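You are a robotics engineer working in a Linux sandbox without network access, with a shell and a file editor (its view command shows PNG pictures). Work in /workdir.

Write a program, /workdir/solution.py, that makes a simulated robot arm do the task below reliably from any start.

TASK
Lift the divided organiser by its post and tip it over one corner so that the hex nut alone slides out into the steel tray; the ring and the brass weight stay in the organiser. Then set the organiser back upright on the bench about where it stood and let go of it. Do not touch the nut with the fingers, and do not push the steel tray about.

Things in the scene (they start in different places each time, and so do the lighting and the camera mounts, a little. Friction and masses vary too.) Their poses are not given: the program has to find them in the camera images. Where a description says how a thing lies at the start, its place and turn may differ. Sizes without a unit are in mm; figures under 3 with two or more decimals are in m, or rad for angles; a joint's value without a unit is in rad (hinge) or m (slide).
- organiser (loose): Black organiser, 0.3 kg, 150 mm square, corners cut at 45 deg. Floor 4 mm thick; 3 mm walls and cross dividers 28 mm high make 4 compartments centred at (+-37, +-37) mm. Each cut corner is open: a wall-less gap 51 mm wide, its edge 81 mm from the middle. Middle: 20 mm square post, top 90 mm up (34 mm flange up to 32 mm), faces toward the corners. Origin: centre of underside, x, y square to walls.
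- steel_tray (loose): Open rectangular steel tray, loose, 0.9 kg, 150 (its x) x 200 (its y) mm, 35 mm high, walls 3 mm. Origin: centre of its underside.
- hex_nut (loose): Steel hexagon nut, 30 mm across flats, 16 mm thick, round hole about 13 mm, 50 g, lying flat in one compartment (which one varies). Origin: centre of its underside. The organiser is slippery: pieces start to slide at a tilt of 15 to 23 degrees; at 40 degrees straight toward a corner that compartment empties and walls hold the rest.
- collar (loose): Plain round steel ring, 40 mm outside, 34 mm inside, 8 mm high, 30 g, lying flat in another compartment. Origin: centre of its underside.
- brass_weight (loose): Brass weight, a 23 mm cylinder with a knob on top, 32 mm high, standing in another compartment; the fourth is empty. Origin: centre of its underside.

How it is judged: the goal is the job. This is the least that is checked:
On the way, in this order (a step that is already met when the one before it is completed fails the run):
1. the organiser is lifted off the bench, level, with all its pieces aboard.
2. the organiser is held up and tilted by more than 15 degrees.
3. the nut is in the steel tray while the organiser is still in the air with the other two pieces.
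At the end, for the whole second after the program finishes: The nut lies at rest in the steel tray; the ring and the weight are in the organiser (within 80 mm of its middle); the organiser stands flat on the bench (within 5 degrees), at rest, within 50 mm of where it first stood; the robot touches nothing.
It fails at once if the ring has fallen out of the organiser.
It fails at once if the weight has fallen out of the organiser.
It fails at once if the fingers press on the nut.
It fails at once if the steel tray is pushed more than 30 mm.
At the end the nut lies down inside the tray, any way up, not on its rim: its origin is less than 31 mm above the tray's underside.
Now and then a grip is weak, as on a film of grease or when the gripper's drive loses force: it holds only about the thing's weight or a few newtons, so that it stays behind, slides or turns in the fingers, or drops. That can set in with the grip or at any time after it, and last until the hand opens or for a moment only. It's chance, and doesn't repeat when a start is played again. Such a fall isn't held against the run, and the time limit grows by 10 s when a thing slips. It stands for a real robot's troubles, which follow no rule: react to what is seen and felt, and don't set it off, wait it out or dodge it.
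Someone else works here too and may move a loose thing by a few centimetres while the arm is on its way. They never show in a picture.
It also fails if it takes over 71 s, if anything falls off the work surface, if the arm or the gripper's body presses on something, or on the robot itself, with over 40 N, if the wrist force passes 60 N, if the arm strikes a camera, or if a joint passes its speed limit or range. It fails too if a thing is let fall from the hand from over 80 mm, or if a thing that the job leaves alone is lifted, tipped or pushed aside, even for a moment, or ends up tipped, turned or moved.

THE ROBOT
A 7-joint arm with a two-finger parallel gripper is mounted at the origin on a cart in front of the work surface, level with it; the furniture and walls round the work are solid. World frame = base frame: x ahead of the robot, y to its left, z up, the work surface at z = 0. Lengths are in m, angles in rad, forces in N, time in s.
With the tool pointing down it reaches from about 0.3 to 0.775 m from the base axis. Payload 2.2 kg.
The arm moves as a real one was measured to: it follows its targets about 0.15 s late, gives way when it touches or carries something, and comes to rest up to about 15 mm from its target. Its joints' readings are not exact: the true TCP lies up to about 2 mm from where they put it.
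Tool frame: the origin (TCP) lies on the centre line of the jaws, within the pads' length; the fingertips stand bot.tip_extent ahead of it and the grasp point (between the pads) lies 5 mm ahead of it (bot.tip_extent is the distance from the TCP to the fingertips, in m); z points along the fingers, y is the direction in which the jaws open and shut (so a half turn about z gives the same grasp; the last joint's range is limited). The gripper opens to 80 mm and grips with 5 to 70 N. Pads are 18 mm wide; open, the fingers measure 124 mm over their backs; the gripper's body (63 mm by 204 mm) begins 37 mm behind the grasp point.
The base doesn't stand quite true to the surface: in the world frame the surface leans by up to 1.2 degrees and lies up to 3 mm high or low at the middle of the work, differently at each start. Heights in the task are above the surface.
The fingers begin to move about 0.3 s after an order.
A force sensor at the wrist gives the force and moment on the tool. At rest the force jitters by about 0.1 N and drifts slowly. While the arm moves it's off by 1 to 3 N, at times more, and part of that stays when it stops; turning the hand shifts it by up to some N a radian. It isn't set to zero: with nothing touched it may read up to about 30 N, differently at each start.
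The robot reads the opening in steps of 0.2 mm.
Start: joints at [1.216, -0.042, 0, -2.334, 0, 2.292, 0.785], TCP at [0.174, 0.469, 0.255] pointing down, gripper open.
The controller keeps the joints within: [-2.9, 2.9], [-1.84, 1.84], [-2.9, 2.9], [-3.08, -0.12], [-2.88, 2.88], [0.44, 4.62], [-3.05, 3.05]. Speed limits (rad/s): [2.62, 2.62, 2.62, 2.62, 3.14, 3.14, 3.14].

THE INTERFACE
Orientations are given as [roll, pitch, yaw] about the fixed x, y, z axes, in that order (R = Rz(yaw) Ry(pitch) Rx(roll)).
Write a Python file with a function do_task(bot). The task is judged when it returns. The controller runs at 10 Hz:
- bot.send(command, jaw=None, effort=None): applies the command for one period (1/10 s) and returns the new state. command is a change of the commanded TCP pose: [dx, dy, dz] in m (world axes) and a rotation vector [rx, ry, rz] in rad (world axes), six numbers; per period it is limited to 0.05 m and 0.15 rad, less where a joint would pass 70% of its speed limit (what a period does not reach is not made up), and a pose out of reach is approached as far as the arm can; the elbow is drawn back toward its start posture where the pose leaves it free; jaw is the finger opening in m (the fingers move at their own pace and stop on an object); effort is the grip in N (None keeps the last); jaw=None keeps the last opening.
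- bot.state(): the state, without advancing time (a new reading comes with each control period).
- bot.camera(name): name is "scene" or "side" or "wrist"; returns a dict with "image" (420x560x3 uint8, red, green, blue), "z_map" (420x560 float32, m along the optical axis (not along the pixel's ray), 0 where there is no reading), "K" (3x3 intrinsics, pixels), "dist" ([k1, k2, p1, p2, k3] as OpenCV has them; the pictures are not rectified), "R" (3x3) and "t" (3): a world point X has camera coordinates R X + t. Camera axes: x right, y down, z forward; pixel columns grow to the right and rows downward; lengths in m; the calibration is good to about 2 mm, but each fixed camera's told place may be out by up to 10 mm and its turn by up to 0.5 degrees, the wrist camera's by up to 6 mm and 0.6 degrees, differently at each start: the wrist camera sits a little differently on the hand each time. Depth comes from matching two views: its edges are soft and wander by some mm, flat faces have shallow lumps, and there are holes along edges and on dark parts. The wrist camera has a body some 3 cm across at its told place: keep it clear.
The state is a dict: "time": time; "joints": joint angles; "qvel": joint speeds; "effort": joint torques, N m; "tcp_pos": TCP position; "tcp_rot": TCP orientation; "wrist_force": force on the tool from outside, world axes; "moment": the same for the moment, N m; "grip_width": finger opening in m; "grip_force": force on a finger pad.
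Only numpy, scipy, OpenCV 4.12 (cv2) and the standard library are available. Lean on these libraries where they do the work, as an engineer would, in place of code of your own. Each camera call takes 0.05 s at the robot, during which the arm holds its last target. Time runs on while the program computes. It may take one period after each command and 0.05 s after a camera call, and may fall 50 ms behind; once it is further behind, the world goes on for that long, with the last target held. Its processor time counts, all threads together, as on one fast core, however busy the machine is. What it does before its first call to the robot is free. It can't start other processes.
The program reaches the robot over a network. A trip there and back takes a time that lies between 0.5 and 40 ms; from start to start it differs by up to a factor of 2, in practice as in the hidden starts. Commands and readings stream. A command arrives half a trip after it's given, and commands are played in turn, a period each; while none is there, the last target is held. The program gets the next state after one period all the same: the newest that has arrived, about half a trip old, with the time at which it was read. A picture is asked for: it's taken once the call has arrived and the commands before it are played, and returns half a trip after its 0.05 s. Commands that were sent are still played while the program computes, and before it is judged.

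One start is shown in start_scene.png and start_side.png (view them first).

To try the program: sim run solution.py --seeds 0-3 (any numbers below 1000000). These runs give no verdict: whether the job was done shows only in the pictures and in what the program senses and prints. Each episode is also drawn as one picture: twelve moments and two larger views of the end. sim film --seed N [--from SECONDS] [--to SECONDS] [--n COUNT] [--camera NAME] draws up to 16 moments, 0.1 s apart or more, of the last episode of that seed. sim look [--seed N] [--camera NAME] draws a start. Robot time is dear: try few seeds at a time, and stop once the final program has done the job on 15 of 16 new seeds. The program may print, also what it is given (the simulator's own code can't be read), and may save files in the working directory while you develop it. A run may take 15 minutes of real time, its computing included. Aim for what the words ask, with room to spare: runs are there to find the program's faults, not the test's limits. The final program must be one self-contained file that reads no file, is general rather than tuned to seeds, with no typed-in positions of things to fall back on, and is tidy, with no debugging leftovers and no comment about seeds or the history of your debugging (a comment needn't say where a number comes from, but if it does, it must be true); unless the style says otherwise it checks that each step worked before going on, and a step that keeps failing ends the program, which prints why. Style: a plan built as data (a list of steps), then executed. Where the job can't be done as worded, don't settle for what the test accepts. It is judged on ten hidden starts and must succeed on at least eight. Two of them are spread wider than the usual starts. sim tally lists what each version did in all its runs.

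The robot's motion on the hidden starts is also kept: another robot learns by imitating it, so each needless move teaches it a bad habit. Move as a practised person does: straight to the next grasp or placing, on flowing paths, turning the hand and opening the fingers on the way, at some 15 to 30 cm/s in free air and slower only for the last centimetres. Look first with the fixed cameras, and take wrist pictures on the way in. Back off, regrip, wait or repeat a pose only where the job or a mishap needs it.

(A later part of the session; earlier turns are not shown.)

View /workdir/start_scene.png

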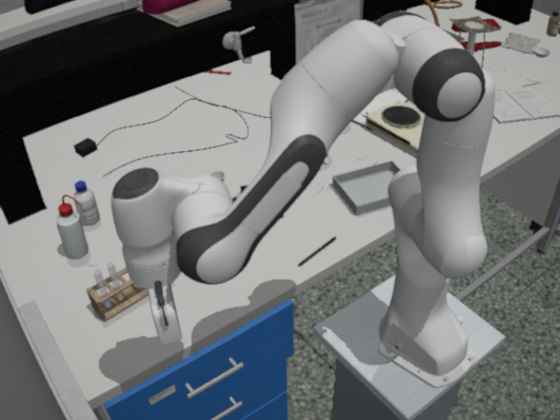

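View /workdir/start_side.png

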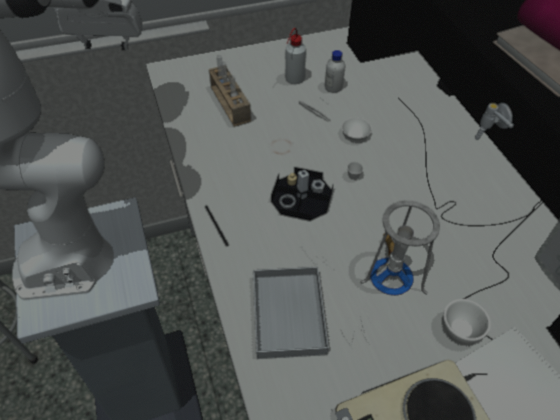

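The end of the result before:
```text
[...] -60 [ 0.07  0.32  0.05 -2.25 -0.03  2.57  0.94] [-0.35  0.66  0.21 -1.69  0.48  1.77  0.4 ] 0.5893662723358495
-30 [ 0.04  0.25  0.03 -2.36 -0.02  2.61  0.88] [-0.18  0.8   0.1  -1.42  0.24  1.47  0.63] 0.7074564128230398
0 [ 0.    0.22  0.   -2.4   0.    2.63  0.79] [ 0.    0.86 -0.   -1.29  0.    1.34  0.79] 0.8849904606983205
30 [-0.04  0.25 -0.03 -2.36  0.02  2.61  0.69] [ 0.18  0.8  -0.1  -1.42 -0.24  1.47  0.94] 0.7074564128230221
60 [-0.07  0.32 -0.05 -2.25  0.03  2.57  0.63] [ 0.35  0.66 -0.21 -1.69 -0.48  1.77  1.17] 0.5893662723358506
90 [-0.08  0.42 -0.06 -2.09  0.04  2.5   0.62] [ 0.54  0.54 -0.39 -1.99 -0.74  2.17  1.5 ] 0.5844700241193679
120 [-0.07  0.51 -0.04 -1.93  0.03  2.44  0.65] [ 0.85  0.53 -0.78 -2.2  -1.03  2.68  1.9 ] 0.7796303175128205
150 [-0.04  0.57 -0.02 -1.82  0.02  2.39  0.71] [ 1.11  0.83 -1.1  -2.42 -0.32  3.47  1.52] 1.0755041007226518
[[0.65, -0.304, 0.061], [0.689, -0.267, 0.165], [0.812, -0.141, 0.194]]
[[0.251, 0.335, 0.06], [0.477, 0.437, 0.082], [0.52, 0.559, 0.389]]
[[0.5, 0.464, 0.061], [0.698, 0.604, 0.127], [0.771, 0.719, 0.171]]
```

```bash
cd /workdir; cat > solution.py <<'E'
"""Tip the hex nut out of the divided organiser into the steel tray, then put the organiser back.

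The side camera finds the bench, the organiser, the tray and the clutter. The wrist camera refines
the organiser on the way in and watches it in the hand. PLAN and RECOVERY, at the end of the file,
list the steps. Lengths are in m, angles in rad, forces in N.
"""
from collections import Counter, deque, namedtuple

import cv2
import numpy as np
from scipy.spatial import cKDTree
from scipy.spatial.transform import Rotation

cv2.setNumThreads(1)

# The things. The organiser's frame here has its axes through the open corners, x toward the nut.
LIP = 0.081                   # middle to the edge of an open corner
POCKET = 0.037 * np.sqrt(2)   # middle to the centre of a compartment
ORGANISER_HALF, ORGANISER_RADIUS = 0.075, 0.085
FLOOR, WALL, WALL_TOP = 0.004, 0.003, 0.028
POST_WIDTH, POST_TOP, FLANGE_WIDTH, FLANGE_TOP = 0.020, 0.090, 0.034, 0.032
NUT_TOP, NUT_FACE = FLOOR + 0.016, 6.5e-4
TRAY_HALF, TRAY_RIM = np.array([0.075, 0.100]), 0.035

# The robot.
PERIOD, LAG = 0.1, 0.14
PAD_HALF_WIDTH, GRASP_POINT = 0.009, 0.005
LAST_JOINT_RANGE = 2.65       # the part of its range that plans may use
HAND_BALLS = np.array([[0, y, -0.065, 0.045] for y in np.linspace(-0.075, 0.075, 5)]  # x, y, z, radius
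                      + [[0.081, 0.023, -0.079, 0.03], [0, 0, -0.14, 0.055], [0, 0, -0.21, 0.07]])

# The way of working.
GRIP_HEIGHT, GRIP_FORCE, OPENING = 0.064, 60.0, 0.064
HOVER = 0.09                  # of the hand over its grasp, where it turns down toward the post
CARRY_HEIGHT, LOWEST_LIP, RIM_MARGIN = 0.062, 0.024, 0.012
POUR_TILT, STEEPEST_TILT = np.radians(40), np.radians(46)
FAST, NEAR, TOUCH = 0.26, 0.15, 0.04      # m/s
TURN_RATE, POUR_RATE = 1.1, np.radians(24)  # rad/s
TRIES, TIME_LIMIT = 4, 68.0

UP = np.array([0.0, 0.0, 1.0])
POINTING_DOWN = np.diag([1.0, -1.0, -1.0])


class Trouble(Exception):
    """A step did not work."""


# ---------------------------------------------------------------- geometry

class Pose(namedtuple("Pose", "p R")):
    """A rigid transform: position and rotation matrix."""

    def __matmul__(self, other):
        return Pose(self.p + self.R @ other.p, self.R @ other.R)

    def inverse(self):
        return Pose(-self.R.T @ self.p, self.R.T)

    def apply(self, points):
        return np.asarray(points) @ self.R.T + self.p

    def shifted(self, offset):
        return Pose(self.p + offset, self.R)

    def spun(self, angle):
        return Pose(self.p, self.R @ turn(UP * angle))

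    def difference(self, other):
        """The shift and the turn, in world axes, that lead to another pose."""
        return np.r_[other.p - self.p, Rotation.from_matrix(other.R @ self.R.T).as_rotvec()]

    def moved(self, change):
        return Pose(self.p + change[:3], turn(change[3:]) @ self.R)

    def toward(self, other, share):
        return self.moved(share * self.difference(other))

    def gap(self, other):
        """Distance and angle to another pose."""
        return np.linalg.norm(self.difference(other).reshape(2, 3), axis=1)

    @property
    def axis(self):
        return self.R[:, 2]

    @property
    def yaw(self):
        return np.arctan2(self.R[1, 0], self.R[0, 0])

    @property
    def bearing(self):
        return np.arctan2(self.p[1], self.p[0])


def turn(vector):
    return cv2.Rodrigues(np.asarray(vector, float))[0]


def heading(angle):
    return np.array([np.cos(angle), np.sin(angle), 0.0])


def wrap(angle):
    return (angle + np.pi) % (2 * np.pi) - np.pi


def square_grid(half, cell):
    """Coordinates of a square of cells about the origin."""
    line = np.arange(-round(half / cell), round(half / cell) + 1) * cell
    return np.stack(np.meshgrid(line, line, indexing="ij"), -1)


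def at_height(xy, z):
    return np.concatenate([xy, np.broadcast_to(z, xy.shape[:-1])[..., None]], -1)


class Bench:
    """The work surface as a plane z = a x + b y + c."""

    def __init__(self, coefficients):
        self.coefficients = coefficients
        self.R = turn([coefficients[1], -coefficients[0], 0.0])

    @classmethod
    def fit(cls, points):
        in_reach = (points[:, 0] > 0.25) & (np.hypot(points[:, 0], points[:, 1]) < 0.8)
        points = points[in_reach & (abs(points[:, 2]) < 0.05)]
        if len(points) < 500:
            raise Trouble("the bench is not in view")
        basis = at_height(points[:, :2], 1.0)
        coefficients = np.array([0.0, 0.0, np.median(points[:, 2])])
        for band in (0.02, 0.012, 0.008, 0.006):
            near = abs(basis @ coefficients - points[:, 2]) < band
            coefficients = np.linalg.lstsq(basis[near], points[near, 2], rcond=None)[0]
        return cls(coefficients)

    def shifted(self, offset):
        return Bench(self.coefficients + UP * (offset[2] - offset[:2] @ self.coefficients[:2]))

    def level(self, xy):
        return xy[..., :2] @ self.coefficients[:2] + self.coefficients[2]

    def height(self, points):
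        return points[..., 2] - self.level(points)

    def lean(self, pose):
        return np.arccos(min(1.0, pose.axis @ self.R[:, 2]))

    def pose(self, xy, yaw, height=0.0):
        return Pose(np.array([xy[0], xy[1], self.level(xy) + height]), self.R @ turn(UP * yaw))


# ---------------------------------------------------------------- models of the things

def prism(outline, bottom, top):
    return np.array([[[x, y, z] for x, y in outline] for z in (bottom, top)])


def box(x0, x1, y0, y1, bottom, top):
    return prism([(x0, y0), (x1, y0), (x1, y1), (x0, y1)], bottom, top)


def pillar(width, bottom, top):
    return box(-width / 2, width / 2, -width / 2, width / 2, bottom, top)


def along(start, end, spacing, at_least=0):
    """Evenly spaced points between two others."""
    count = max(at_least, int(np.linalg.norm(end - start) / spacing))
    return start + np.outer((np.arange(count) + 0.5) / max(count, 1), end - start)


def edge_points(parts, spacing):
    """Points along the edges of prisms, and the edges' directions."""
    points, tangents = [], []
    for bottom, top in parts:
        for start, end in zip(np.r_[bottom, top, bottom], np.r_[np.roll(bottom, 1, 0), np.roll(top, 1, 0), top]):
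            points.append(along(start, end, spacing))
            tangents.append(np.tile((end - start) / np.linalg.norm(end - start), (len(points[-1]), 1)))
    return np.concatenate(points), np.concatenate(tangents)


def face_points(boxes, spacing):
    """Points on the sides and tops of boxes, and their outward normals."""
    points, normals = [], []
    for bottom, top in boxes:
        faces = [(bottom[k - 1], bottom[k], top[k - 1]) for k in range(4)] + [(top[0], top[1], top[3])]
        for corner, first, second in faces:
            face = along(corner, first, spacing, 1)[:, None] + along(corner, second, spacing, 1) - corner
            normal = np.cross(first - corner, second - corner)
            points.append(face.reshape(-1, 3))
            normals.append(np.tile(normal / np.linalg.norm(normal), (len(points[-1]), 1)))
    return np.concatenate(points), np.concatenate(normals)


class Shape:
    """The dark parts of a thing, as convex prisms."""

    def __init__(self, parts, spacing):
        self.parts = parts
        self.points, self.tangents = edge_points(parts, spacing)

    def outline(self, view, pose):
        """The edge points that lie on the silhouette, and their outward normals in the picture."""
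        zoom = 2
        mask = view.silhouette(self.parts, pose, zoom)
        points = pose.apply(self.points)
        pixels = view.project(points)[0]
        tangents = view.project(points + 0.001 * self.tangents @ pose.R.T)[0] - pixels
        normals = tangents[:, ::-1] * [1, -1] / (np.linalg.norm(tangents, axis=1, keepdims=True) + 1e-9)
        probes = pixels[:, None] + normals[:, None] * np.array([[0.9], [-0.9]])
        ahead, behind = view.sample(mask, probes * zoom, cv2.INTER_NEAREST).T.astype(int)
        side = behind - ahead
        return self.points[side != 0], (normals * side[:, None])[side != 0]


class Organiser(Shape):
    """The organiser's outline, with its surfaces and the tops of its walls for depth pictures."""

    def __init__(self):
        half, end = ORGANISER_HALF, LIP * np.sqrt(2) - ORGANISER_HALF
        quarters = [turn(UP * (k + 0.5) * np.pi / 2) for k in range(4)]
        self.corners = np.concatenate([np.array([[half, -end, 0], [half, end, 0]]) @ R.T for R in quarters])
        walls = [box(half - WALL, half, -end, end, 0, WALL_TOP) @ R.T for R in quarters]
        walls += [box(FLANGE_WIDTH / 2, half - WALL, -WALL / 2, WALL / 2, FLOOR, WALL_TOP) @ R.T for R in quarters]
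        super().__init__([prism(self.corners[:, :2], 0, FLOOR)] + walls, 0.006)
        self.post = [pillar(POST_WIDTH, FLANGE_TOP, POST_TOP), pillar(FLANGE_WIDTH, FLOOR, FLANGE_TOP)]
        faces, normals = face_points(walls + self.post, 0.003)
        cells = square_grid(LIP, 0.003).reshape(-1, 2)
        floor = at_height(cells[self.room(cells) > 0.002], FLOOR)
        self.surface, self.normals = np.r_[faces, floor], np.r_[normals, np.tile(UP, (len(floor), 1))]
        ridge = (normals[:, 2] > 0.5) & (abs(faces[:, 2] - WALL_TOP) < 0.001)
        self.ridges = faces[ridge & (np.hypot(faces[:, 0], faces[:, 1]) > 0.03)]
        self.underside = np.concatenate([along(a, b, 0.01) for a, b in
                                         zip(self.corners, np.roll(self.corners, 1, 0))])

    @staticmethod
    def room(xy):
        """How far places on the floor are from the nearest wall, flange or open edge."""
        x, y = abs(xy[..., 0]), abs(xy[..., 1])
        return np.min([ORGANISER_HALF - WALL - (x + y) / np.sqrt(2), abs(x - y) / np.sqrt(2) - WALL / 2,
                       np.maximum(x, y) - FLANGE_WIDTH / 2, LIP - np.maximum(x, y)], axis=0)


def tray_shape():
    x, y = TRAY_HALF
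    return Shape([box(x - WALL, x, -y, y, 0, TRAY_RIM), box(-x, WALL - x, -y, y, 0, TRAY_RIM),
                  box(-x, x, y - WALL, y, 0, TRAY_RIM), box(-x, x, -y, WALL - y, 0, TRAY_RIM)], 0.008)


def outside_tray(tray, points):
    """How far points lie outside the tray, seen from above; negative inside."""
    beyond = abs(tray.inverse().apply(points)[..., :2]) - TRAY_HALF
    return np.linalg.norm(np.maximum(beyond, 0), axis=-1) + np.minimum(beyond.max(-1), 0)


ORGANISER, TRAY = Organiser(), tray_shape()
Fit = namedtuple("Fit", "pose match seen")  # seen: share of the model in view; match: share of that found


def best(fits):
    return max(fits, key=lambda fit: fit.match)


# ---------------------------------------------------------------- pictures

class View:
    """One picture. `offset` corrects the camera's told place, in world axes."""

    def __init__(self, picture, offset=(0.0, 0.0, 0.0)):
        self.image, self.depth = picture["image"], picture["z_map"]
        self.K, self.dist, self.R = (np.asarray(picture[key], float) for key in ("K", "dist", "R"))
        self.t = picture["t"] - self.R @ offset
        self.pose = Pose(self.t, self.R).inverse()
        self.grey = cv2.cvtColor(self.image, cv2.COLOR_RGB2GRAY).astype(np.float32)
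        self.nearest = cv2.erode(np.where(self.depth > 0, self.depth, np.float32(9)), np.ones((7, 7), np.uint8))

    def project(self, points):
        """Pixels and depths of world points. These lenses distort radially only."""
        local = points @ self.R.T + self.t
        depth = np.maximum(local[..., 2], 0.01)
        flat = local[..., :2] / depth[..., None]
        r2 = np.minimum((flat ** 2).sum(-1, keepdims=True), 1.0)
        flat = flat * (1 + r2 * (self.dist[0] + r2 * (self.dist[1] + r2 * self.dist[4])))
        return flat * self.K[[0, 1], [0, 1]] + self.K[:2, 2], depth

    def cloud(self, step):
        """World points of every step-th pixel that has a depth."""
        rows, columns = np.multiply(np.nonzero(self.depth[::step, ::step]), step)
        rays = cv2.undistortPoints(np.c_[columns, rows].astype(np.float32)[:, None], self.K, self.dist)[:, 0]
        return self.pose.apply(at_height(rays, 1.0) * self.depth[rows, columns, None])

    @staticmethod
    def sample(layer, pixels, mode=cv2.INTER_LINEAR):
        """A layer's values at a 2-D array of pixels; 0 outside the picture."""
        return cv2.remap(layer, pixels.astype(np.float32), None, mode)

    def visible(self, points, margin):
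        """Which of a 2-D array of points are in the picture with nothing `margin` in front of them."""
        pixels, depth = self.project(points)
        return self.sample(self.nearest, pixels, cv2.INTER_NEAREST) > depth - margin

    def behind(self, points):
        """How far the surface seen lies behind each of a 2-D array of points; NaN without a reading."""
        pixels, depth = self.project(points)
        measured = self.sample(self.depth, pixels, cv2.INTER_NEAREST)
        return np.where(measured > 0, measured - depth, np.nan)

    def silhouette(self, parts, pose, zoom=1):
        mask = np.zeros(np.multiply(self.grey.shape, zoom), np.uint8)
        for part in parts:
            corners = self.project(pose.apply(part.reshape(-1, 3)))[0]
            cv2.fillConvexPoly(mask, cv2.convexHull(np.round(corners * zoom * 8).astype(np.int32)), 1, shift=3)
        return mask

    def tints(self, points):
        """Colours at a 2-D array of points, with the bench's colour as white."""
        white = np.percentile(self.image[::8, ::8].reshape(-1, 3), 85, axis=0)
        return self.sample(self.image, self.project(points)[0]) / np.maximum(white, 1)


def correlate(layer, kernel):
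    return cv2.filter2D(layer.astype(np.float32), -1, kernel.astype(np.float32), borderType=cv2.BORDER_CONSTANT)


def mean_kernel(mask):
    return mask / mask.sum()


# ---------------------------------------------------------------- the side camera

def fit_outline(view, shape, pose, ranges):
    """Slide a shape over the bench until its silhouette lies on dark-to-light edges of the picture,
    searching for them within each of the ranges in turn."""
    brightness = np.sqrt(view.grey)
    for search in ranges:
        local, normals = shape.outline(view, pose)
        if len(local) < 30:
            return Fit(pose, 0.0, 0.0)
        points = pose.apply(local)
        pixels, depth = view.project(points)
        reach = max(3, int(search * view.K[0, 0] / np.median(depth)))
        offsets = np.arange(-reach, reach + 1)
        profile = view.sample(brightness, pixels[:, None] + normals[:, None] * offsets[:, None])
        rise = profile[:, 2:] - profile[:, :-2]
        peak = np.argmax(rise[:, 1:-1], axis=1) + 1
        before, top, after = (rise[np.arange(len(rise)), peak + k] for k in (-1, 0, 1))
        gap = offsets[peak + 1] + np.clip((after - before) / (2 * (2 * top - before - after) + 1e-6), -1, 1)
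        clear = view.visible(points[None], 0.045)[0] & (profile.min(1) > 0)
        found = clear & (top > 0.6)
        if found.sum() < 20:
            return Fit(pose, 0.0, clear.mean())
        motions = (pose.R[:, 0], pose.R[:, 1], np.cross(pose.axis, points - pose.p))
        slopes = np.stack([((view.project(points + 1e-4 * motion)[0] - pixels) * normals).sum(1) * 1e4
                           for motion in motions], axis=1)
        step = np.zeros(3)
        for scale in np.geomspace(reach, max(0.7, reach / 8), 5):
            weighted = slopes.T * found / (1 + ((gap - slopes @ step) / scale) ** 2) ** 2
            step = np.linalg.solve(weighted @ slopes + np.diag([1e5, 1e5, 1e3]), weighted @ gap)
        pose = pose.shifted(pose.R[:, :2] @ step[:2]).spun(step[2])
    return Fit(pose, (found & (abs(gap - slopes @ step) < 1.2)).sum() / clear.sum(), clear.mean())


class Overhead:
    """A picture redrawn from above, as if everything lay `height` over the bench: the arm's whole
    reach, or the part round `near`."""
    CELL = 0.004

    def __init__(self, view, bench, height, near=None):
        xy = square_grid(0.6, self.CELL)[60:-60] + [0.5, 0] if near is None else square_grid(0.2, self.CELL) + near[:2]
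        self.points = at_height(xy, bench.level(xy) + height)
        self.grey = view.sample(view.grey, view.project(self.points)[0])
        self.known = (self.grey > 0) & ~(abs(view.behind(self.points)) > 0.05)
        self.bench_grey = np.percentile(self.grey[self.known], 70) if self.known.any() else 255.0

    def best_place(self, evidence, kernel):
        score = correlate(self.known * evidence, kernel)
        cell = np.unravel_index(np.argmax(score), score.shape)
        return score[cell], self.points[cell]


def find_organiser(view, bench):
    """The organiser on the bench: a black disc on a light ground."""
    overhead = Overhead(view, bench, WALL_TOP / 2)
    radius = np.linalg.norm(square_grid(0.11, Overhead.CELL), axis=-1)
    kernel = mean_kernel(radius < 0.078) - 0.5 * mean_kernel((radius > 0.09) & (radius < 0.11))
    _, place = overhead.best_place(np.where(overhead.grey < 0.42 * overhead.bench_grey, 1, -1), kernel)
    return best(fit_outline(view, ORGANISER, bench.pose(place, yaw), (0.02, 0.01, 0.005, 0.005))
                for yaw in np.arange(6) * np.pi / 12)


def find_tray(view, bench, near=None):
    """The tray: a rectangle of walls darker than its floor and the bench."""
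    overhead = Overhead(view, bench, TRAY_RIM / 2, near)
    bands = cv2.morphologyEx(overhead.grey, cv2.MORPH_BLACKHAT, np.ones((13, 13), np.uint8))
    evidence = np.clip(bands / overhead.bench_grey, 0, 0.3)
    cells, guesses = square_grid(0.135, Overhead.CELL), []
    for yaw in np.arange(20) * np.pi / 20:
        outside = (abs(cells @ turn(UP * yaw)[:2, :2]) - TRAY_HALF).max(-1)
        score, place = overhead.best_place(evidence, mean_kernel(abs(outside) < 0.007)
                                           - 0.5 * mean_kernel(outside < -0.025))
        guesses.append((score, bench.pose(place, yaw)))
    guesses.sort(key=lambda guess: -guess[0])
    return best(fit_outline(view, TRAY, pose, (0.018, 0.01, 0.005, 0.005)) for _, pose in guesses[:4])


def guess_nut_corner(view, pose):
    """The quarter turn toward the compartment that looks most as if it held a thick steel-grey ring."""
    xy = square_grid(0.09, 0.002)
    points = pose.apply(at_height(xy, NUT_TOP))
    floor = cv2.erode(view.silhouette(ORGANISER.parts, pose), np.ones((3, 3), np.uint8))
    post = cv2.dilate(view.silhouette(ORGANISER.post, pose), np.ones((3, 3), np.uint8))
    usable = view.sample(floor & (1 - post), view.project(points)[0], cv2.INTER_NEAREST) > 0
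    tints = view.tints(points)
    red, _, blue = np.moveaxis(tints - np.median(tints[usable], axis=0), -1, 0)
    steel = usable * np.clip(blue - 2 * np.maximum(red - blue - 0.03, 0), 0, 0.6)
    radius = np.linalg.norm(square_grid(0.024, 0.002), axis=-1)
    face, surround = (correlate(steel, kernel) / np.maximum(correlate(usable, kernel), 0.6) for kernel in
                      (mean_kernel(abs(radius - 0.011) < 0.004), mean_kernel(abs(radius - 0.0215) < 0.0025)))
    corners = np.arange(4) * np.pi / 2
    return max(corners, key=lambda angle: (face - 0.7 * surround)[
        np.linalg.norm(xy - POCKET * heading(angle)[:2], axis=-1) < 0.022].max())


# ---------------------------------------------------------------- the wrist camera

def wrist_camera_offset(view, hand, opening, tip_extent):
    """What to add to the wrist camera's told place, in tool axes, for it to see the open pads where
    they are: their flanks give x, their gripping faces y and their back ends z."""
    points = hand.inverse().apply(view.cloud(2))
    points = points[(abs(points) < [0.025, opening / 2 + 0.018, 0.022]).all(1)]

    def densest(values):
        counts, edges = np.histogram(values, np.arange(-0.03, 0.03, 0.0005))
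        middle = edges[np.argmax(np.convolve(counts, [1, 2, 1], "same"))] + 0.00025
        return np.median(values[abs(values - middle) < 0.001])

    if len(points) < 100:
        return np.zeros(3)
    side = densest(points[:, 0])
    flank = points[abs(points[:, 0] - side) < 0.001, 1]
    faces = [sign * (np.percentile(sign * flank[sign * flank > 0], 3) - opening / 2)
             for sign in (-1, 1) if (sign * flank > 0).sum() > 20]
    middle = np.mean(faces) if faces else 0.0
    ends = (points[:, 0] < side - 0.002) & (abs(abs(points[:, 1] - middle) - opening / 2 - 0.004) < 0.002)
    pad_back = 2 * GRASP_POINT - tip_extent
    back = densest(points[ends, 2]) if ends.sum() > 10 else pad_back
    return np.clip([PAD_HALF_WIDTH - side, -middle, pad_back - back], -0.008, 0.008)


def rate_pose(view, pose):
    """How well the tops of the organiser's walls are where a pose has them."""
    behind = view.behind(pose.apply(ORGANISER.ridges)[None])[0]
    seen = behind > -0.02
    return Fit(pose, (abs(behind[seen]) < 0.007).sum() / max(seen.sum(), 30), seen.mean())


def fit_surface(view, cloud, pose):
    """Pull the organiser's surfaces onto the depth points: point-to-plane ICP."""
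    facing = ((pose.inverse().apply(view.pose.p) - ORGANISER.surface) * ORGANISER.normals).sum(1) > 0
    surface, normals = ORGANISER.surface[facing], ORGANISER.normals[facing]
    tree = cKDTree(surface, balanced_tree=False)
    local = pose.inverse().apply(cloud)
    cloud = cloud[(np.hypot(local[:, 0], local[:, 1]) < ORGANISER_RADIUS + 0.01) & (local[:, 2] > -0.025)]
    cloud = cloud[::1 + len(cloud) // 1500]
    for reach in (0.016, 0.012, 0.008, 0.006, 0.004, 0.003, 0.003):
        local = pose.inverse().apply(cloud)
        local = local[local[:, 2] > FLOOR + 0.001 - reach]
        distance, index = tree.query(local, distance_upper_bound=reach)
        local, index = local[distance < reach], index[distance < reach]
        if len(local) < 60:
            return Fit(pose, 0.0, 0.0)
        gap = ((local - surface[index]) * normals[index]).sum(1)
        slopes = np.c_[normals[index], np.cross(local, normals[index])]
        weighted = slopes.T / (1 + (2 * gap / reach) ** 2)
        step = np.linalg.solve(weighted @ slopes + np.diag([0.1] * 3 + [1e-3] * 3), weighted @ gap)
        pose = pose @ Pose(step[:3], turn(step[3:]))
    return rate_pose(view, pose)


def fit_round_post(view, cloud, on_post, lengths, like):
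    """Find the organiser, leaning or not, from a point on its post's axis that lies within `lengths`
    above its floor. Of the four alike turns the one nearest the pose `like` is given."""
    arms = cloud - on_post
    arms = arms[np.linalg.norm(arms, axis=1) < lengths[1] + 0.04]
    arms = arms[::1 + len(arms) // 800]
    tilts = square_grid(0.8, 0.06).reshape(-1, 2)
    frames = Rotation.from_rotvec(at_height(tilts[np.linalg.norm(tilts, axis=1) < 0.8], 0.0)).as_matrix()
    below = -frames[:, :, 2] @ arms.T
    under = (arms ** 2).sum(1) - below ** 2 < 0.07 ** 2
    levels = np.arange(*lengths, 0.003)
    votes = np.array([(under & (abs(below - level) < 0.003)).sum(1) for level in levels])
    level, frame = np.unravel_index(np.argmax(votes), votes.shape)
    base = Pose(on_post - frames[frame, :, 2] * (levels[level] + FLOOR), frames[frame])
    starts = [base.spun(like.yaw - base.yaw + angle) for angle in np.radians([0, -22, 22, 45])]
    fits = []
    for start in starts:
        fits.append(fit_surface(view, cloud, start))
        if trusted(fits[-1]):
            break
    fit = best(fits)
    quarters = round(wrap(like.yaw - fit.pose.yaw) / (np.pi / 2))
    return fit._replace(pose=fit.pose.spun(quarters * np.pi / 2))


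def trusted(fit):
    return fit.match > 0.75 and fit.seen > 0.25


def nut_evidence(view, pose):
    """For each compartment: how much of a nut's top face shows in it, and how much of it is hidden."""
    cell = 0.002
    xy = square_grid(LIP, cell)
    points = pose.apply(at_height(xy, NUT_TOP))
    behind = view.behind(points)
    red, _, blue = np.moveaxis(view.tints(points), -1, 0)
    face = (abs(behind) < 0.0035) & (red < 1.35 * blue + 0.02)
    hidden = ~view.visible(points, 0.012)
    corner = np.round(np.arctan2(xy[..., 1], xy[..., 0]) / (np.pi / 2)) % 4
    pockets = [(corner == k) & (ORGANISER.room(xy) > 0.004) for k in range(4)]
    return (np.array([face[pocket].sum() * cell ** 2 / NUT_FACE for pocket in pockets]),
            np.array([hidden[pocket].mean() for pocket in pockets]))


# ---------------------------------------------------------------- the arm

class Arm:
    """Moves the hand on smooth paths. A lead pose runs along straight legs; averaging it over a few
    periods rounds the corners, starts and stops, and a slowly learnt trim cancels the arm's sag."""
    SMOOTHING = 4
    MOST_TRIM = np.array([0.035] * 3 + [0.15] * 3)
    MOST_STEP = np.array([0.05, 0.15])

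    def __init__(self, bot):
        self.bot, self.state = bot, bot.state()
        self.lead = self.aim = self.sent = self.expected = self.hand
        self.recent = deque([self.lead] * self.SMOOTHING, self.SMOOTHING)
        self.forces = deque([self.state["wrist_force"]], 8)
        self.trim = np.zeros(6)
        self.trimming = True
        self.jaw = self.guard = None

    @property
    def hand(self):
        return Pose(np.array(self.state["tcp_pos"]), Rotation.from_euler("xyz", self.state["tcp_rot"]).as_matrix())

    @property
    def steady_force(self):
        return np.median(self.forces, axis=0)

    def tick(self, lead=None):
        """One control period."""
        self.lead = self.lead if lead is None else lead
        self.recent.append(self.lead)
        last_aim, last_time = self.aim, self.state["time"]
        self.aim = self.lead.moved(np.mean([self.lead.difference(pose) for pose in self.recent], axis=0))
        target = self.aim.moved(self.trim)
        command = self.sent.difference(target) / max(1.0, *(self.sent.gap(target) / self.MOST_STEP))
        self.state = self.bot.send(command, self.jaw, GRIP_FORCE)
        self.sent = self.sent.moved(command)
        self.forces.append(self.state["wrist_force"])

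        paused = max(0.0, self.state["time"] - last_time - PERIOD)
        self.expected = self.expected.toward(last_aim, 1 - np.exp(-paused / LAG))
        self.expected = self.expected.toward(last_aim.toward(self.aim, 0.5), 1 - np.exp(-PERIOD / LAG))
        if self.trimming:
            self.trim = np.clip(self.trim + 0.22 * self.hand.difference(self.expected),
                                -self.MOST_TRIM, self.MOST_TRIM)
        if self.guard:
            self.guard()

    def advance(self, goal, speed, rate=TURN_RATE):
        """One period along the leg to a goal; says whether the lead has got there."""
        periods = max(1, np.ceil(max(self.lead.gap(goal) / [speed, rate]) / PERIOD - 0.2))
        self.tick(self.lead.toward(goal, 1 / periods))
        return periods == 1

    def move(self, goal, speed, rate=TURN_RATE):
        while not self.advance(goal, speed, rate):
            pass

    def wait(self, condition, seconds):
        """Hold the lead until a condition is met; says whether it was."""
        for _ in range(round(seconds / PERIOD)):
            if condition():
                return True
            self.tick()
        return condition()

    def settle(self, distance, seconds=1.5):
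        return self.wait(lambda: (self.hand.gap(self.lead) < [distance, 0.04]).all(), seconds)

    def halt(self):
        """Drop the rest of the path."""
        self.lead = self.expected.toward(self.aim, 0.5)
        self.recent.extend([self.lead] * self.SMOOTHING)

    def yaw_unwound(self):
        """The hand's yaw, with the whole turns that the last joint shows."""
        by_joint = np.pi / 4 + self.hand.bearing - self.state["joints"][6]
        return by_joint + wrap(self.hand.yaw - by_joint)


# ---------------------------------------------------------------- the job

def grip_on_post(side):
    """The organiser in the hand's frame, with the nut's corner toward one finger or the other.
    It is then tipped toward a pad, so it can't swing between them."""
    return Pose(UP * GRIP_HEIGHT, turn(UP * side * np.pi / 2) @ POINTING_DOWN).inverse()


class Job:
    """What is known of the scene, and the steps that act on it."""

    def __init__(self, bot):
        self.bot, self.arm = bot, Arm(bot)
        self.mount = self.wrist_offset = None    # the wrist camera on the hand, as told, and its correction
        self.side_offset = None                  # the side camera's correction
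        self.bench = self.tray = self.clutter = None
        self.first_place = self.home = None
        self.organiser = self.held = None        # its pose in the world, and in the hand's frame
        self.holding = self.nut_seen = self.nut_out = False
        self.pour_yaw, self.tilt = None, 0.0

    # -- conditions

    def nut_aboard(self):
        return not self.nut_out

    def in_hand(self):
        return self.holding

    def tipped_in_hand(self):
        return self.holding and self.tilt > 0

    def standing(self):
        return self.bench.lean(self.organiser) < np.radians(3) and self.bench.height(self.organiser.p) < 0.012

    def unfinished(self):
        return not (self.nut_out and self.standing() and np.linalg.norm((self.organiser.p - self.home.p)[:2]) < 0.02)

    # -- seeing

    def wrist_view(self):
        """A wrist picture, the hand's pose in it, and its depth points without those on the fingers."""
        picture = self.bot.camera("wrist")
        hand = Pose(picture["t"], picture["R"]).inverse() @ self.mount.inverse()
        view = View(picture, hand.R @ self.wrist_offset)
        cloud = view.cloud(4)
        on_hand = hand.inverse().apply(cloud)
        fingers = (on_hand[:, 2] < self.bot.tip_extent + 0.005) & (abs(on_hand[:, 1]) > 0.009)
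        return view, hand, cloud[~fingers]

    def look_for_organiser(self):
        """Update the loose organiser's pose from a wrist picture; says whether it was found."""
        view, _, cloud = self.wrist_view()
        fit = fit_surface(view, cloud, self.organiser)
        if not trusted(fit):
            height = self.bench.height(cloud)
            tall = cloud[(np.linalg.norm((cloud - self.organiser.p)[:, :2], axis=1) < 0.13) & (abs(height - 0.1) < 0.04)]
            if len(tall) > 0:
                tall = tall[self.clutter.query(tall)[0] > 0.025]
            if len(tall) < 10:
                return False
            top = np.median(tall[tall[:, 2] > np.percentile(tall[:, 2], 95) - 0.007], axis=0)
            fit = fit_round_post(view, cloud, top, (POST_TOP - FLOOR - 0.006, POST_TOP - FLOOR + 0.004), self.organiser)
        if not trusted(fit):
            return False
        self.organiser = fit.pose
        nut, hidden = nut_evidence(view, fit.pose)
        if nut.max() > 0.45:
            self.organiser = fit.pose.spun(np.argmax(nut) * np.pi / 2)
            self.nut_seen, self.nut_out = True, False
        elif hidden[0] < 0.3 and nut[0] < 0.2:
            if self.nut_seen:
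                self.nut_out = True
            else:
                self.organiser = fit.pose.spun(np.argmax(hidden) * np.pi / 2)
        return True

    def look_in_hand(self):
        """Update the organiser's pose in the hand, and whether the nut has left; says if it has slipped."""
        view, hand, cloud = self.wrist_view()
        expected = hand @ self.held
        fit = fit_surface(view, cloud, expected)
        if not trusted(fit):
            fit = fit_round_post(view, cloud, hand.apply(UP * GRASP_POINT), (0.045, 0.098), expected)
        if not trusted(fit):
            return True
        self.organiser, self.held = fit.pose, hand.inverse() @ fit.pose
        nut, hidden = nut_evidence(view, fit.pose)
        self.nut_out = self.nut_out or (nut.max() < 0.2 and hidden[0] < 0.5)
        return (expected.gap(fit.pose) > [0.005, np.radians(5)]).any() or self.held.p[2] > GRIP_HEIGHT + 0.01

    def check_grip(self):
        """A slipping organiser is not carried further toward the pour."""
        if self.look_in_hand() and self.nut_aboard():
            raise Trouble("the organiser slipped in the fingers")

    def look_at_tray(self, view=None):
        """Follow the tray in a side picture; says whether it has been moved."""
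        view = view or View(self.bot.camera("side"), self.side_offset)
        fit = fit_outline(view, TRAY, self.tray, (0.01, 0.005, 0.005))
        if fit.match < 0.6:
            fit = best([fit, find_tray(view, self.bench, self.tray.p)])
        moved = fit.match > 0.5 and fit.seen > 0.3 and (
            np.linalg.norm(fit.pose.p - self.tray.p) > 0.008 or abs(np.sin(fit.pose.yaw - self.tray.yaw)) > 0.1)
        if moved:
            self.tray = fit.pose
        return moved

    def align_side_camera(self, picture):
        """Shift all that the side camera saw so that it agrees with the wrist camera about the organiser."""
        view = View(picture)
        starts = (self.first_place.p, self.organiser.p)
        fit = best(fit_outline(view, ORGANISER, self.bench.pose(start, yaw), (0.025, 0.012, 0.005, 0.005))
                   for start, yaw in zip(starts, (self.first_place.yaw, self.organiser.yaw)))
        offset = self.organiser.p - fit.pose.p
        if fit.match < 0.5 or np.linalg.norm(offset[:2]) > 0.03:
            offset = UP * self.bench.height(self.organiser.p)
        self.side_offset, self.bench = offset, self.bench.shifted(offset)
        self.tray, self.first_place = self.tray.shifted(offset), self.first_place.shifted(offset)
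        self.clutter = cKDTree(self.clutter.data + offset)

    # -- feeling

    def feel_grip(self):
        """Run every period while the organiser is held."""
        state = self.arm.state
        if state["grip_width"] < POST_WIDTH - 0.005:
            self.holding, self.arm.guard = False, None
            self.organiser = self.bench.pose((self.arm.hand @ self.held).p, (self.arm.hand @ self.held).yaw)
            raise Trouble("the organiser fell out of the fingers")

    def feel_firm_grip(self):
        self.feel_grip()
        if self.arm.state["grip_force"] < GRIP_FORCE / 3:
            raise Trouble("the grip has lost its force")

    # -- planning

    def hand_for(self, organiser):
        return organiser @ self.held.inverse()

    def tipped(self, yaw, tilt, roll=0.0):
        """The organiser tipped toward `yaw`, its lip by the tray's middle and as low as the rim allows."""
        lip = self.bench.pose(self.tray.p - 0.01 * heading(yaw), yaw)
        pose = lip @ Pose(np.zeros(3), turn([0, tilt, 0]) @ turn([0, 0, roll])) @ Pose(-LIP * heading(0), np.eye(3))
        underside = pose.apply(ORGANISER.underside)
        over_rim = np.clip(1 + (outside_tray(self.tray, underside) + RIM_MARGIN) / 0.015, 0, 1)
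        needed = LOWEST_LIP + over_rim * (TRAY_RIM + RIM_MARGIN - LOWEST_LIP) - self.bench.height(underside)
        return pose.shifted(UP * max(needed.max(), CARRY_HEIGHT * (1 - tilt / 0.6)))

    def crowding(self, hands):
        """A cost for hand poses that come near the clutter."""
        centres = np.array([hand.apply(HAND_BALLS[:, :3]) for hand in hands])
        room = (self.clutter.query(centres, distance_upper_bound=0.15)[0] - HAND_BALLS[:, 3]).min()
        return (max(0.0, 0.05 - room) / 0.015) ** 2

    def best_pour(self, held):
        """The cost and yaw of the easiest pour for a way of holding the organiser: little turning
        and travel, clear of the clutter, well within the arm's reach and its last joint's range."""
        grasp = self.organiser @ held.inverse()
        grasp_yaw = self.arm.yaw_unwound() + wrap(grasp.yaw - self.arm.hand.yaw)
        start = self.bench.pose(self.organiser.p, self.organiser.yaw, CARRY_HEIGHT) @ held.inverse()
        options = []
        for outward in np.radians(np.arange(-120, 121, 15)):
            yaw = self.tray.bearing + outward
            swing = wrap(yaw - self.organiser.yaw)
            level, steep = (self.tipped(yaw, tilt) @ held.inverse() for tilt in (0.0, STEEPEST_TILT))
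            last_joint = np.pi / 4 - grasp_yaw + np.array(
                [grasp.bearing, level.bearing - swing, self.tray.bearing - swing + 0.75 * outward])
            radius = np.linalg.norm(level.p[:2])
            cost = (max(abs(swing) / TURN_RATE, start.gap(level)[0] / FAST) + 0.4 * abs(swing)
                    + 2 * max(0.0, abs(outward) - np.pi / 2)
                    + 30 * max(0.0, abs(last_joint).max() - LAST_JOINT_RANGE, abs(swing) - 2.9)
                    + 100 * max(0.0, 0.35 - radius, radius - 0.7)
                    + self.crowding([start.toward(level, share) for share in (0.25, 0.5, 0.75, 1)]
                                    + [level.toward(steep, 0.5), steep]))
            options.append((cost, yaw))
        return min(options)

    def choose_grip(self):
        def cost(held):
            grasp = self.organiser @ held.inverse()
            return (0.6 * self.arm.lead.gap(grasp)[1] + self.crowding([grasp, grasp.shifted(UP * HOVER / 2)])
                    + self.best_pour(held)[0])
        self.held = min(map(grip_on_post, (1, -1)), key=cost)

    def free_spot(self):
        """The place nearest to home where the organiser stands clear of the tray."""
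        spots = self.home.p + at_height(square_grid(0.028, 0.004).reshape(-1, 2), 0.0)
        cost = (np.linalg.norm(spots - self.home.p, axis=1)
                + 5 * np.maximum(0, ORGANISER_RADIUS + 0.008 - outside_tray(self.tray, spots)))
        return self.bench.pose(spots[np.argmin(cost)], self.home.yaw)

    # -- steps

    def survey(self):
        side = View(self.bot.camera("side"))
        cloud = side.cloud(2)
        self.bench = Bench.fit(cloud[::2])
        organiser, tray = find_organiser(side, self.bench), find_tray(side, self.bench)
        for name, fit in (("organiser", organiser), ("tray", tray)):
            if fit.match < 0.4:
                raise Trouble(f"the side camera does not show the {name}")
        self.organiser = self.first_place = organiser.pose.spun(guess_nut_corner(side, organiser.pose))
        self.tray = tray.pose
        height = self.bench.height(cloud)
        self.clutter = cKDTree(cloud[(height > 0.05) & (height < 0.35) & (cloud[:, 0] > 0.3)
                                     & (np.linalg.norm((cloud - self.organiser.p)[:, :2], axis=1) > 0.1)
                                     & (outside_tray(self.tray, cloud) > 0.015)])
        wrist = View(self.bot.camera("wrist"))
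        self.mount = self.arm.hand.inverse() @ wrist.pose
        self.wrist_offset = wrist_camera_offset(wrist, self.arm.hand, self.arm.state["grip_width"], self.bot.tip_extent)

    def reach(self):
        """Sweep in over the post and down round it, steering by wrist pictures on the way."""
        arm = self.arm
        self.choose_grip()
        arm.jaw, arm.trimming = OPENING, True
        looks = deque([0.19, 0.12, 0.075, 0.0])  # at these distances of the hand from its grasp
        found = False
        for _ in range(round(10 / PERIOD)):
            grasp = self.hand_for(self.organiser)
            lead = grasp.inverse() @ arm.lead
            aside, above = np.linalg.norm(lead.p[:2]), -lead.p[2]
            lined_up = aside < 0.012 and arm.lead.gap(grasp)[1] < 0.15
            arrived = False
            if lined_up and (found or above > HOVER * 0.7):
                arrived = arm.advance(grasp, NEAR)
            elif above < HOVER * 0.55 and aside < 0.15:
                arm.advance(arm.lead.shifted(-grasp.axis * (HOVER * 0.7 - above)), NEAR)
            else:
                height = np.clip(above, HOVER * 0.6, HOVER) if aside < 0.08 else HOVER
                arm.advance(grasp.shifted(-grasp.axis * height), FAST)
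            if (arm.state["wrist_force"] - arm.steady_force) @ -grasp.axis > 8:
                raise Trouble("the hand met something on the way to the post")
            if arrived:
                arm.settle(0.012)
            distance = arm.hand.gap(grasp)[0]
            if arrived or distance < looks[0] or (lined_up and not found):
                while looks[0] > distance:
                    looks.popleft()
                before = self.organiser
                seen = self.look_for_organiser()
                found = found or seen
                if not seen and (arrived or lined_up and not found):
                    raise Trouble("the wrist camera does not show the organiser")
                shift, swing = before.gap(self.organiser)
                if swing > np.pi / 4:
                    self.choose_grip()
                elif arrived and shift < 0.004:
                    return
                if shift > 0.025:
                    looks = deque([0.075, 0.0])
        raise Trouble("the hand did not get to the post")

    def grip(self):
        arm = self.arm
        if not self.nut_seen:
            raise Trouble("the nut is not seen in the organiser")
        arm.jaw = 0.0
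        arm.move(self.hand_for(self.organiser), NEAR)
        arm.tick()
        picture = self.bot.camera("side")
        if self.home is None:
            self.align_side_camera(picture)
            self.home = self.bench.pose((self.first_place.p + self.organiser.p) / 2, self.organiser.yaw)
        arm.tick()
        self.look_at_tray(View(picture, self.side_offset))
        arm.tick()
        self.pour_yaw = self.best_pour(self.held)[1]
        arm.wait(lambda: arm.state["grip_width"] < POST_WIDTH + 0.012, 1.5)
        arm.trimming = False
        arm.wait(lambda: arm.state["grip_force"] > GRIP_FORCE * 0.7, 0.6)
        width, force = arm.state["grip_width"], arm.state["grip_force"]
        if abs(width - POST_WIDTH) > 0.003 or force < GRIP_FORCE / 2:
            raise Trouble(f"no firm grip on the post ({width * 1000:.0f} mm, {force:.0f} N)")
        self.holding = True

    def lift(self):
        arm = self.arm
        arm.guard, arm.trimming = self.feel_firm_grip, True
        arm.trim[2] += 0.005
        height = max(CARRY_HEIGHT, self.bench.height(self.organiser.p) + 0.035)
        arm.move(self.hand_for(self.bench.pose(self.organiser.p, self.organiser.yaw, height)), NEAR, 0.6)
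        arm.tick()
        self.check_grip()

    def carry(self):
        arm = self.arm
        for _ in range(TRIES):
            for period in range(1, round(8 / PERIOD)):
                if arm.advance(self.hand_for(self.tipped(self.pour_yaw, 0.0)), FAST):
                    break
                if period == 5:
                    self.check_grip()
            if not self.look_at_tray():
                return
            self.organiser = arm.lead @ self.held
            self.pour_yaw = self.best_pour(self.held)[1]
        raise Trouble("the tray does not keep its place")

    def pour(self):
        """Tip on until the nut has gone; one that catches on a wall is rocked loose at a steeper tilt."""
        step = POUR_RATE * PERIOD
        path = [(tilt, 0.0) for tilt in np.r_[np.radians([4, 8, 12]), np.arange(np.radians(15), POUR_TILT, step)]]
        path += [(POUR_TILT, 0.0)] * 9
        path += [(min(STEEPEST_TILT, POUR_TILT + k * step), 0.22 * np.sin(k * np.pi / 6)) for k in range(25)]
        for period, (self.tilt, roll) in enumerate(path):
            self.arm.tick(self.hand_for(self.tipped(self.pour_yaw, self.tilt, roll)))
            if period == 2 or (self.tilt > np.radians(30) and period % 2 == 0):
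                self.check_grip()
            if self.nut_out:
                return
        raise Trouble("the nut does not slide out")

    def raise_lip(self):
        self.arm.guard = self.feel_grip
        for self.tilt in np.arange(self.tilt, np.radians(8), -np.radians(5))[1:]:
            self.arm.tick(self.hand_for(self.tipped(self.pour_yaw, self.tilt)))
        self.tilt = 0.0

    def bring_back(self):
        arm = self.arm
        arm.guard = self.feel_grip
        spot = self.free_spot()
        now = arm.lead @ self.held
        if np.linalg.norm((now.p - spot.p)[:2]) < 0.02 and self.bench.height(now.p) < CARRY_HEIGHT + 0.005:
            return
        over = spot.shifted(UP * CARRY_HEIGHT)
        partway = now.toward(over, 0.3)
        arm.move(self.hand_for(self.bench.pose(partway.p, partway.yaw, CARRY_HEIGHT)), FAST)
        self.look_in_hand()
        arm.move(self.hand_for(over), FAST)

    def set_down(self):
        """Lower the organiser until the bench takes its weight."""
        arm, spot = self.arm, self.free_spot()
        arm.guard = self.feel_grip
        arm.advance(self.hand_for(spot.shifted(UP * 0.008)), NEAR)
        self.look_in_hand()
        arm.move(self.hand_for(spot.shifted(UP * 0.008)), NEAR)
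        carried = arm.steady_force[2]
        for _ in range(round(3 / PERIOD)):
            clearance = self.bench.height((arm.lead @ self.held).p)
            arm.advance(self.hand_for(spot.shifted(-UP * 0.02)), TOUCH if clearance > 0.002 else TOUCH / 4)
            height = self.bench.height((arm.hand @ self.held).p)
            support = arm.state["wrist_force"][2] - carried
            if support > (3 if height < 0.005 else 8):
                arm.halt()
                self.organiser = arm.hand @ self.held
                return
        raise Trouble("the bench was not felt under the organiser")

    def let_go(self):
        arm = self.arm
        if self.holding:
            self.organiser = arm.hand @ self.held
        self.holding, self.tilt = False, 0.0
        arm.guard, arm.trimming, arm.jaw = None, False, OPENING
        if not arm.wait(lambda: arm.state["grip_width"] > POST_WIDTH + 0.008, 2.0):
            raise Trouble("the fingers do not open")
        arm.trimming = True

    def withdraw(self):
        self.arm.move(self.arm.lead.shifted(-self.arm.lead.axis * 0.07), FAST * 0.8)
        self.arm.settle(0.008)
        if not self.look_for_organiser():
            raise Trouble("the organiser is not seen after letting go")
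        if self.unfinished():
            raise Trouble("the organiser does not stand in its place without the nut")

    def find_again(self):
        """Find the loose organiser: from where the hand is, else from higher up, else from the side."""
        arm = self.arm
        if self.look_for_organiser():
            return
        for from_side in (False, True):
            if from_side:
                side = View(self.bot.camera("side"), np.zeros(3) if self.side_offset is None else self.side_offset)
                self.organiser = find_organiser(side, self.bench).pose
            lookout = self.bench.pose(self.organiser.p, arm.lead.yaw, GRIP_HEIGHT + 0.15)
            arm.move(arm.lead.shifted(UP * max(0.0, lookout.p[2] - 0.05 - arm.lead.p[2])), FAST)
            arm.move(lookout @ Pose(np.zeros(3), POINTING_DOWN), FAST)
            arm.settle(0.02)
            if self.look_for_organiser():
                return
        raise Trouble("the organiser can't be found")


Step = namedtuple("Step", "name action when", defaults=[lambda job: True])

SURVEY = [Step("look over the bench", Job.survey)]
PLAN = [
    Step("reach for the post", Job.reach, Job.unfinished),
    Step("grip the post", Job.grip, Job.unfinished),
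    Step("lift the organiser", Job.lift, Job.in_hand),
    Step("carry it to the tray", Job.carry, Job.nut_aboard),
    Step("tip the nut out", Job.pour, Job.nut_aboard),
    Step("raise the lip", Job.raise_lip, Job.tipped_in_hand),
    Step("bring the organiser back", Job.bring_back, Job.in_hand),
    Step("set it down", Job.set_down, Job.in_hand),
    Step("let go", Job.let_go),
    Step("withdraw and check", Job.withdraw),
]
RECOVERY = [
    Step("raise the lip", Job.raise_lip, Job.tipped_in_hand),
    Step("bring the organiser back", Job.bring_back, Job.in_hand),
    Step("set it down", Job.set_down, Job.in_hand),
    Step("let go", Job.let_go),
    Step("find the organiser again", Job.find_again),
]


def do_task(bot):
    """Run the plan. After a mishap the organiser is put down and found again, and the plan starts over."""
    job, failures = Job(bot), Counter()
    steps, given_up = deque(SURVEY + PLAN), None
    while steps:
        step = steps.popleft()
        try:
            if step.when(job):
                step.action(job)
        except Trouble as trouble:
            print(f"{job.arm.state['time']:.1f} s, {step.name}: {trouble}")
            if given_up:
                break
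            job.arm.halt()
            failures[step.name] += 1
            if failures[step.name] >= TRIES or job.arm.state["time"] > TIME_LIMIT:
                given_up = f"could not {step.name}: {trouble}"
                steps = deque(RECOVERY[:-1] if job.holding else [])
            else:
                steps = deque((SURVEY if step in SURVEY else RECOVERY) + PLAN)
    print(f"Stopped: {given_up}" if given_up else "Done: the nut is out and the organiser is back.")
E
cat > t4.py <<'E'
import pickle,time
from solution import *
np.set_printoptions(suppress=True,linewidth=200,precision=2)
D=pickle.load(open('d/q0.pkl','rb'));P=D['pics']
class B:
    tip_extent=.0136
    def state(s): return P[0][1]
    def camera(s,n): return s.q.pop(0)
b=B();b.q=[P[0][2],P[1][2]];j=Job(b);t=time.process_time();j.survey();print(time.process_time()-t,j.wrist_offset*1e3,len(j.clutter.data))
t=time.process_time();j.choose_grip();print(time.process_time()-t,[j.best_pour(grip_on_post(s)) for s in(1,-1)],j.organiser.yaw)
o=j.organiser
for n,s,c in P[2:]:
    if n!='wrist':continue
    b.q=[c];t=time.process_time()
    if s['time']<7:
        j.organiser=o;r=j.look_for_organiser()
    else:
        if s['time']<8: j.held=grip_on_post(1) if abs(wrap(j.organiser.yaw+np.pi/2-s['tcp_rot'][2]))<1 else grip_on_post(-1)
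        r=j.look_in_hand()
    t=time.process_time()-t;b.q=[c];v,h,cl=j.wrist_view();f=rate_pose(v,j.organiser);q=h.inverse()@j.organiser
    print('%.1f'%s['time'],r,j.organiser.p*1e3,'%.1f m%.2f s%.2f lean %.1f'%(np.degrees(f.pose.yaw),f.match,f.seen,np.degrees(j.bench.lean(f.pose))),*nut_evidence(v,f.pose),q.p*1e3,np.degrees(q.R[:2,2]),j.nut_out,'%.3f'%t)
for f in sorted(__import__('glob').glob('d/s_*')):
    d=pickle.load(open(f,'rb'));b.q=[d['side'],d['wrist']];j=Job(b);j.survey();j.choose_grip()
    print(j.wrist_offset*1e3,np.degrees(j.organiser.yaw).round(),np.degrees(j.hand_for(j.organiser).yaw).round(),np.array([j.best_pour(grip_on_post(s)) for s in(1,-1)]).ravel()*[1,57.3,1,57.3])
E
OMP_NUM_THREADS=1 python3 t4.py
```

```text
0.1848555799999999 [-0.43 -0.5   3.26] 5060
0.022648740000000056 [(np.float64(1.4484954422084297), np.float64(0.9236743825239191)), (np.float64(1.4484954422084297), np.float64(0.9236743825239191))] 1.01397174520403
0.7 False [479.81  96.6  -15.88] 58.1 m0.00 s0.00 lean 0.0 [0. 0. 0. 0.] [1. 1. 1. 1.] [-227.83  413.24  268.29] [-0.95 -1.22] False 0.005
1.1 False [479.81  96.6  -15.88] 58.1 m0.00 s0.00 lean 0.0 [0. 0. 0. 0.] [1. 1. 1. 1.] [-119.28  391.77  255.51] [-2.47 -1.14] False 0.005
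1.4 False [479.81  96.6  -15.88] 58.1 m0.00 s0.00 lean 0.0 [0. 0. 0. 0.] [1. 1. 1. 1.] [ -9.37 337.95 240.62] [-2.33 -0.75] False 0.004
1.8 False [479.81  96.6  -15.88] 58.1 m0.10 s0.26 lean 0.0 [0.19 1.95 0.   0.  ] [0.93 0.61 1.   1.  ] [ 62.88 258.86 226.42] [-2.11 -0.33] False 0.009
2.2 False [479.81  96.6  -15.88] 58.1 m0.08 s0.45 lean 0.0 [0.55 3.24 1.24 0.23] [0.87 0.41 0.72 0.96] [ 95.69 170.05 216.23] [-1.62 -0.32] False 0.052
2.5 True [469.42  88.66  -3.35] 59.4 m0.92 s0.69 lean 0.1 [0.76 0.19 0.02 0.01] [0.33 0.06 0.16 0.74] [ 79.03  93.61 190.72] [-0.89 -0.1 ] False 0.032
2.9 True [469.44  89.07  -3.86] 58.8 m0.87 s0.86 lean 0.4 [0.87 0.16 0.   0.  ] [0.   0.15 0.02 0.06] [ 38.37  30.4  179.62] [0.14 0.33] False 0.027
3.3 True [469.33  89.78  -3.97] 59.0 m0.91 s0.94 lean 0.5 [0.97 0.05 0.   0.  ] [0.   0.37 0.   0.  ] [ -0.99   4.76 167.78] [0.23 0.69] False 0.030
3.6 True [469.55  89.91  -3.99] 58.7 m0.90 s0.88 lean 0.6 [0.9  0.04 0.   0.  ] [0.   0.38 0.   0.  ] [ -3.8    4.92 166.19] [0.31 0.78] False 0.031
4.0 True [469.27  89.8   -3.93] 59.1 m0.92 s0.85 lean 0.7 [0.94 0.04 0.   0.  ] [0.   0.36 0.   0.  ] [ -3.83   5.44 165.93] [0.31 0.66] False 0.029
4.1 True [469.53  90.06  -3.96] 58.9 m0.89 s0.91 lean 0.6 [0.94 0.02 0.   0.  ] [0.   0.38 0.   0.  ] [ -3.56   5.28 165.91] [0.16 0.61] False 0.029
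4.6 True [469.39  89.92  -4.03] 58.9 m0.93 s0.84 lean 0.6 [0.93 0.06 0.   0.  ] [0.   0.39 0.   0.  ] [ -3.23   5.25 163.58] [0.05 0.6 ] False 0.031
5.0 True [469.53  90.31  -4.  ] 59.0 m0.88 s0.91 lean 0.5 [0.98 0.06 0.   0.  ] [0.   0.46 0.   0.  ] [ -3.15   2.5  136.38] [0.1  1.16] False 0.028
5.3 True [469.55  91.36  -3.97] 58.9 m0.86 s0.85 lean 0.5 [1.03 0.04 0.   0.  ] [0.  0.6 0.  0. ] [ -2.19   0.09 103.16] [0.25 1.46] False 0.030
5.5 True [469.64  91.61  -3.8 ] 59.1 m0.96 s0.78 lean 0.7 [1.03 0.1  0.   0.  ] [0.   0.6  0.02 0.  ] [-1.06 -1.68 86.36] [0.34 1.56] False 0.030
6.0 False [479.81  96.6  -15.88] 58.1 m0.20 s0.73 lean 0.0 [0.68 0.34 1.29 0.41] [0.48 0.83 0.15 0.04] [  5.85 -12.45  80.75] [-0.22  1.3 ] False 0.050
7.5 False [469.81  91.92  -3.92] 58.9 m0.99 s0.64 lean 0.6 [1.04 0.03 0.   0.  ] [0.09 0.96 0.   0.  ] [ 0.61 -1.23 68.1 ] [0.  0.8] False 0.013
8.8 False [473.99  91.2   52.56] 60.3 m0.94 s0.62 lean 1.0 [1.07 0.02 0.   0.  ] [0.09 0.96 0.   0.  ] [ 0.69 -1.1  68.16] [-0.06  0.61] False 0.013
9.1 False [473.51  91.18  52.32] 60.4 m0.94 s0.62 lean 0.9 [1.05 0.02 0.   0.  ] [0.09 0.96 0.   0.  ] [ 0.6  -1.09 68.13] [-0.02  0.57] False 0.013
9.5 False [474.04  76.1   51.09] 50.4 m0.94 s0.63 lean 0.8 [1.04 0.02 0.   0.  ] [0.09 0.96 0.   0.  ] [ 0.56 -1.23 68.09] [-0.02  0.66] False 0.013
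10.0 False [474.21  41.19  50.37] 28.3 m0.97 s0.59 lean 0.6 [1.06 0.02 0.   0.  ] [0.09 0.96 0.   0.  ] [ 0.59 -1.15 68.09] [-0.01  0.67] False 0.013
10.5 False [473.26   6.86  50.55] 5.6 m0.96 s0.56 lean 1.1 [1.11 0.02 0.   0.  ] [0.1  0.96 0.   0.  ] [ 0.64 -1.13 68.05] [0.01 0.64] False 0.013
10.9 False [470.79 -27.18  50.73] -17.0 m0.93 s0.56 lean 1.7 [1.12 0.04 0.   0.  ] [0.1  0.96 0.   0.  ] [ 0.61 -0.93 68.08] [0.   0.62] False 0.013
11.4 False [466.83 -59.94  51.24] -40.0 m0.94 s0.59 lean 1.8 [1.05 0.04 0.   0.  ] [0.09 0.96 0.   0.  ] [ 0.63 -1.07 68.03] [0.08 0.68] False 0.013
11.9 False [454.09 -86.79  54.12] -61.4 m0.92 s0.58 lean 1.6 [1.1  0.03 0.   0.  ] [0.08 0.96 0.   0.  ] [ 0.73 -1.18 68.19] [0.02 0.58] False 0.012
12.7 False [ 459.23 -116.6    53.45] -85.0 m0.93 s0.61 lean 2.0 [1.07 0.03 0.   0.  ] [0.09 0.95 0.   0.  ] [ 0.73 -1.09 68.21] [-0.02  0.62] False 0.012
12.9 False [ 458.79 -118.66   54.13] -85.6 m0.96 s0.59 lean 2.1 [1.06 0.02 0.   0.  ] [0.09 0.96 0.   0.  ] [ 0.74 -1.25 68.16] [-0.02  0.56] False 0.013
13.2 False [ 457.7  -119.94   56.65] -86.3 m0.89 s0.57 lean 2.5 [1.06 0.05 0.   0.  ] [0.09 0.96 0.   0.  ] [ 0.83 -1.15 68.16] [-0.06  0.63] False 0.013
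13.5 False [ 455.26 -126.58   59.14] -87.4 m0.98 s0.54 lean 5.1 [1.09 0.03 0.   0.  ] [0.09 0.95 0.   0.  ] [ 0.71 -1.11 68.11] [0.03 0.56] False 0.014
13.8 False [ 454.51 -127.85   57.76] -87.6 m0.92 s0.56 lean 9.6 [1.08 0.02 0.   0.  ] [0.09 0.96 0.   0.  ] [ 0.75 -1.27 68.17] [-0.04  0.65] False 0.013
14.0 False [ 454.48 -129.29   55.77] -87.6 m0.91 s0.59 lean 14.3 [1.08 0.04 0.   0.  ] [0.09 0.96 0.   0.  ] [ 0.68 -1.2  68.1 ] [0.04 0.7 ] False 0.013
14.3 False [ 454.39 -131.53   53.36] -87.6 m0.88 s0.57 lean 19.3 [0.84 0.04 0.   0.  ] [0.1  0.96 0.   0.  ] [ 0.76 -1.08 68.13] [-0.01  0.77] False 0.013
14.6 False [ 455.49 -134.76   53.99] -88.3 m0.93 s0.60 lean 24.3 [0.02 0.01 0.   0.  ] [0.08 0.96 0.   0.  ] [ 0.86 -1.12 68.23] [-0.16  0.55] True 0.013
[ 2.65 -2.22  3.6 ] -79.0 11.0 [   1.73  -79.39   28.62 -124.39]
[-0.4  -0.5   3.25] 58.0 148.0 [ 1.45 52.93  1.45 52.93]
[ 4.63 -0.53  0.29] 168.0 78.0 [   5.33 -117.93    2.42   62.08]
[2.22 3.73 2.03] 2.0 92.0 [ 1.5  -0.09  2.61 -0.09]
[ 0.14  0.26 -4.76] 175.0 85.0 [  3.69 -92.55   2.88  57.46]
[-3.9  -1.46 -2.04] 100.0 10.0 [ 2.23 60.39  2.23 60.39]
```

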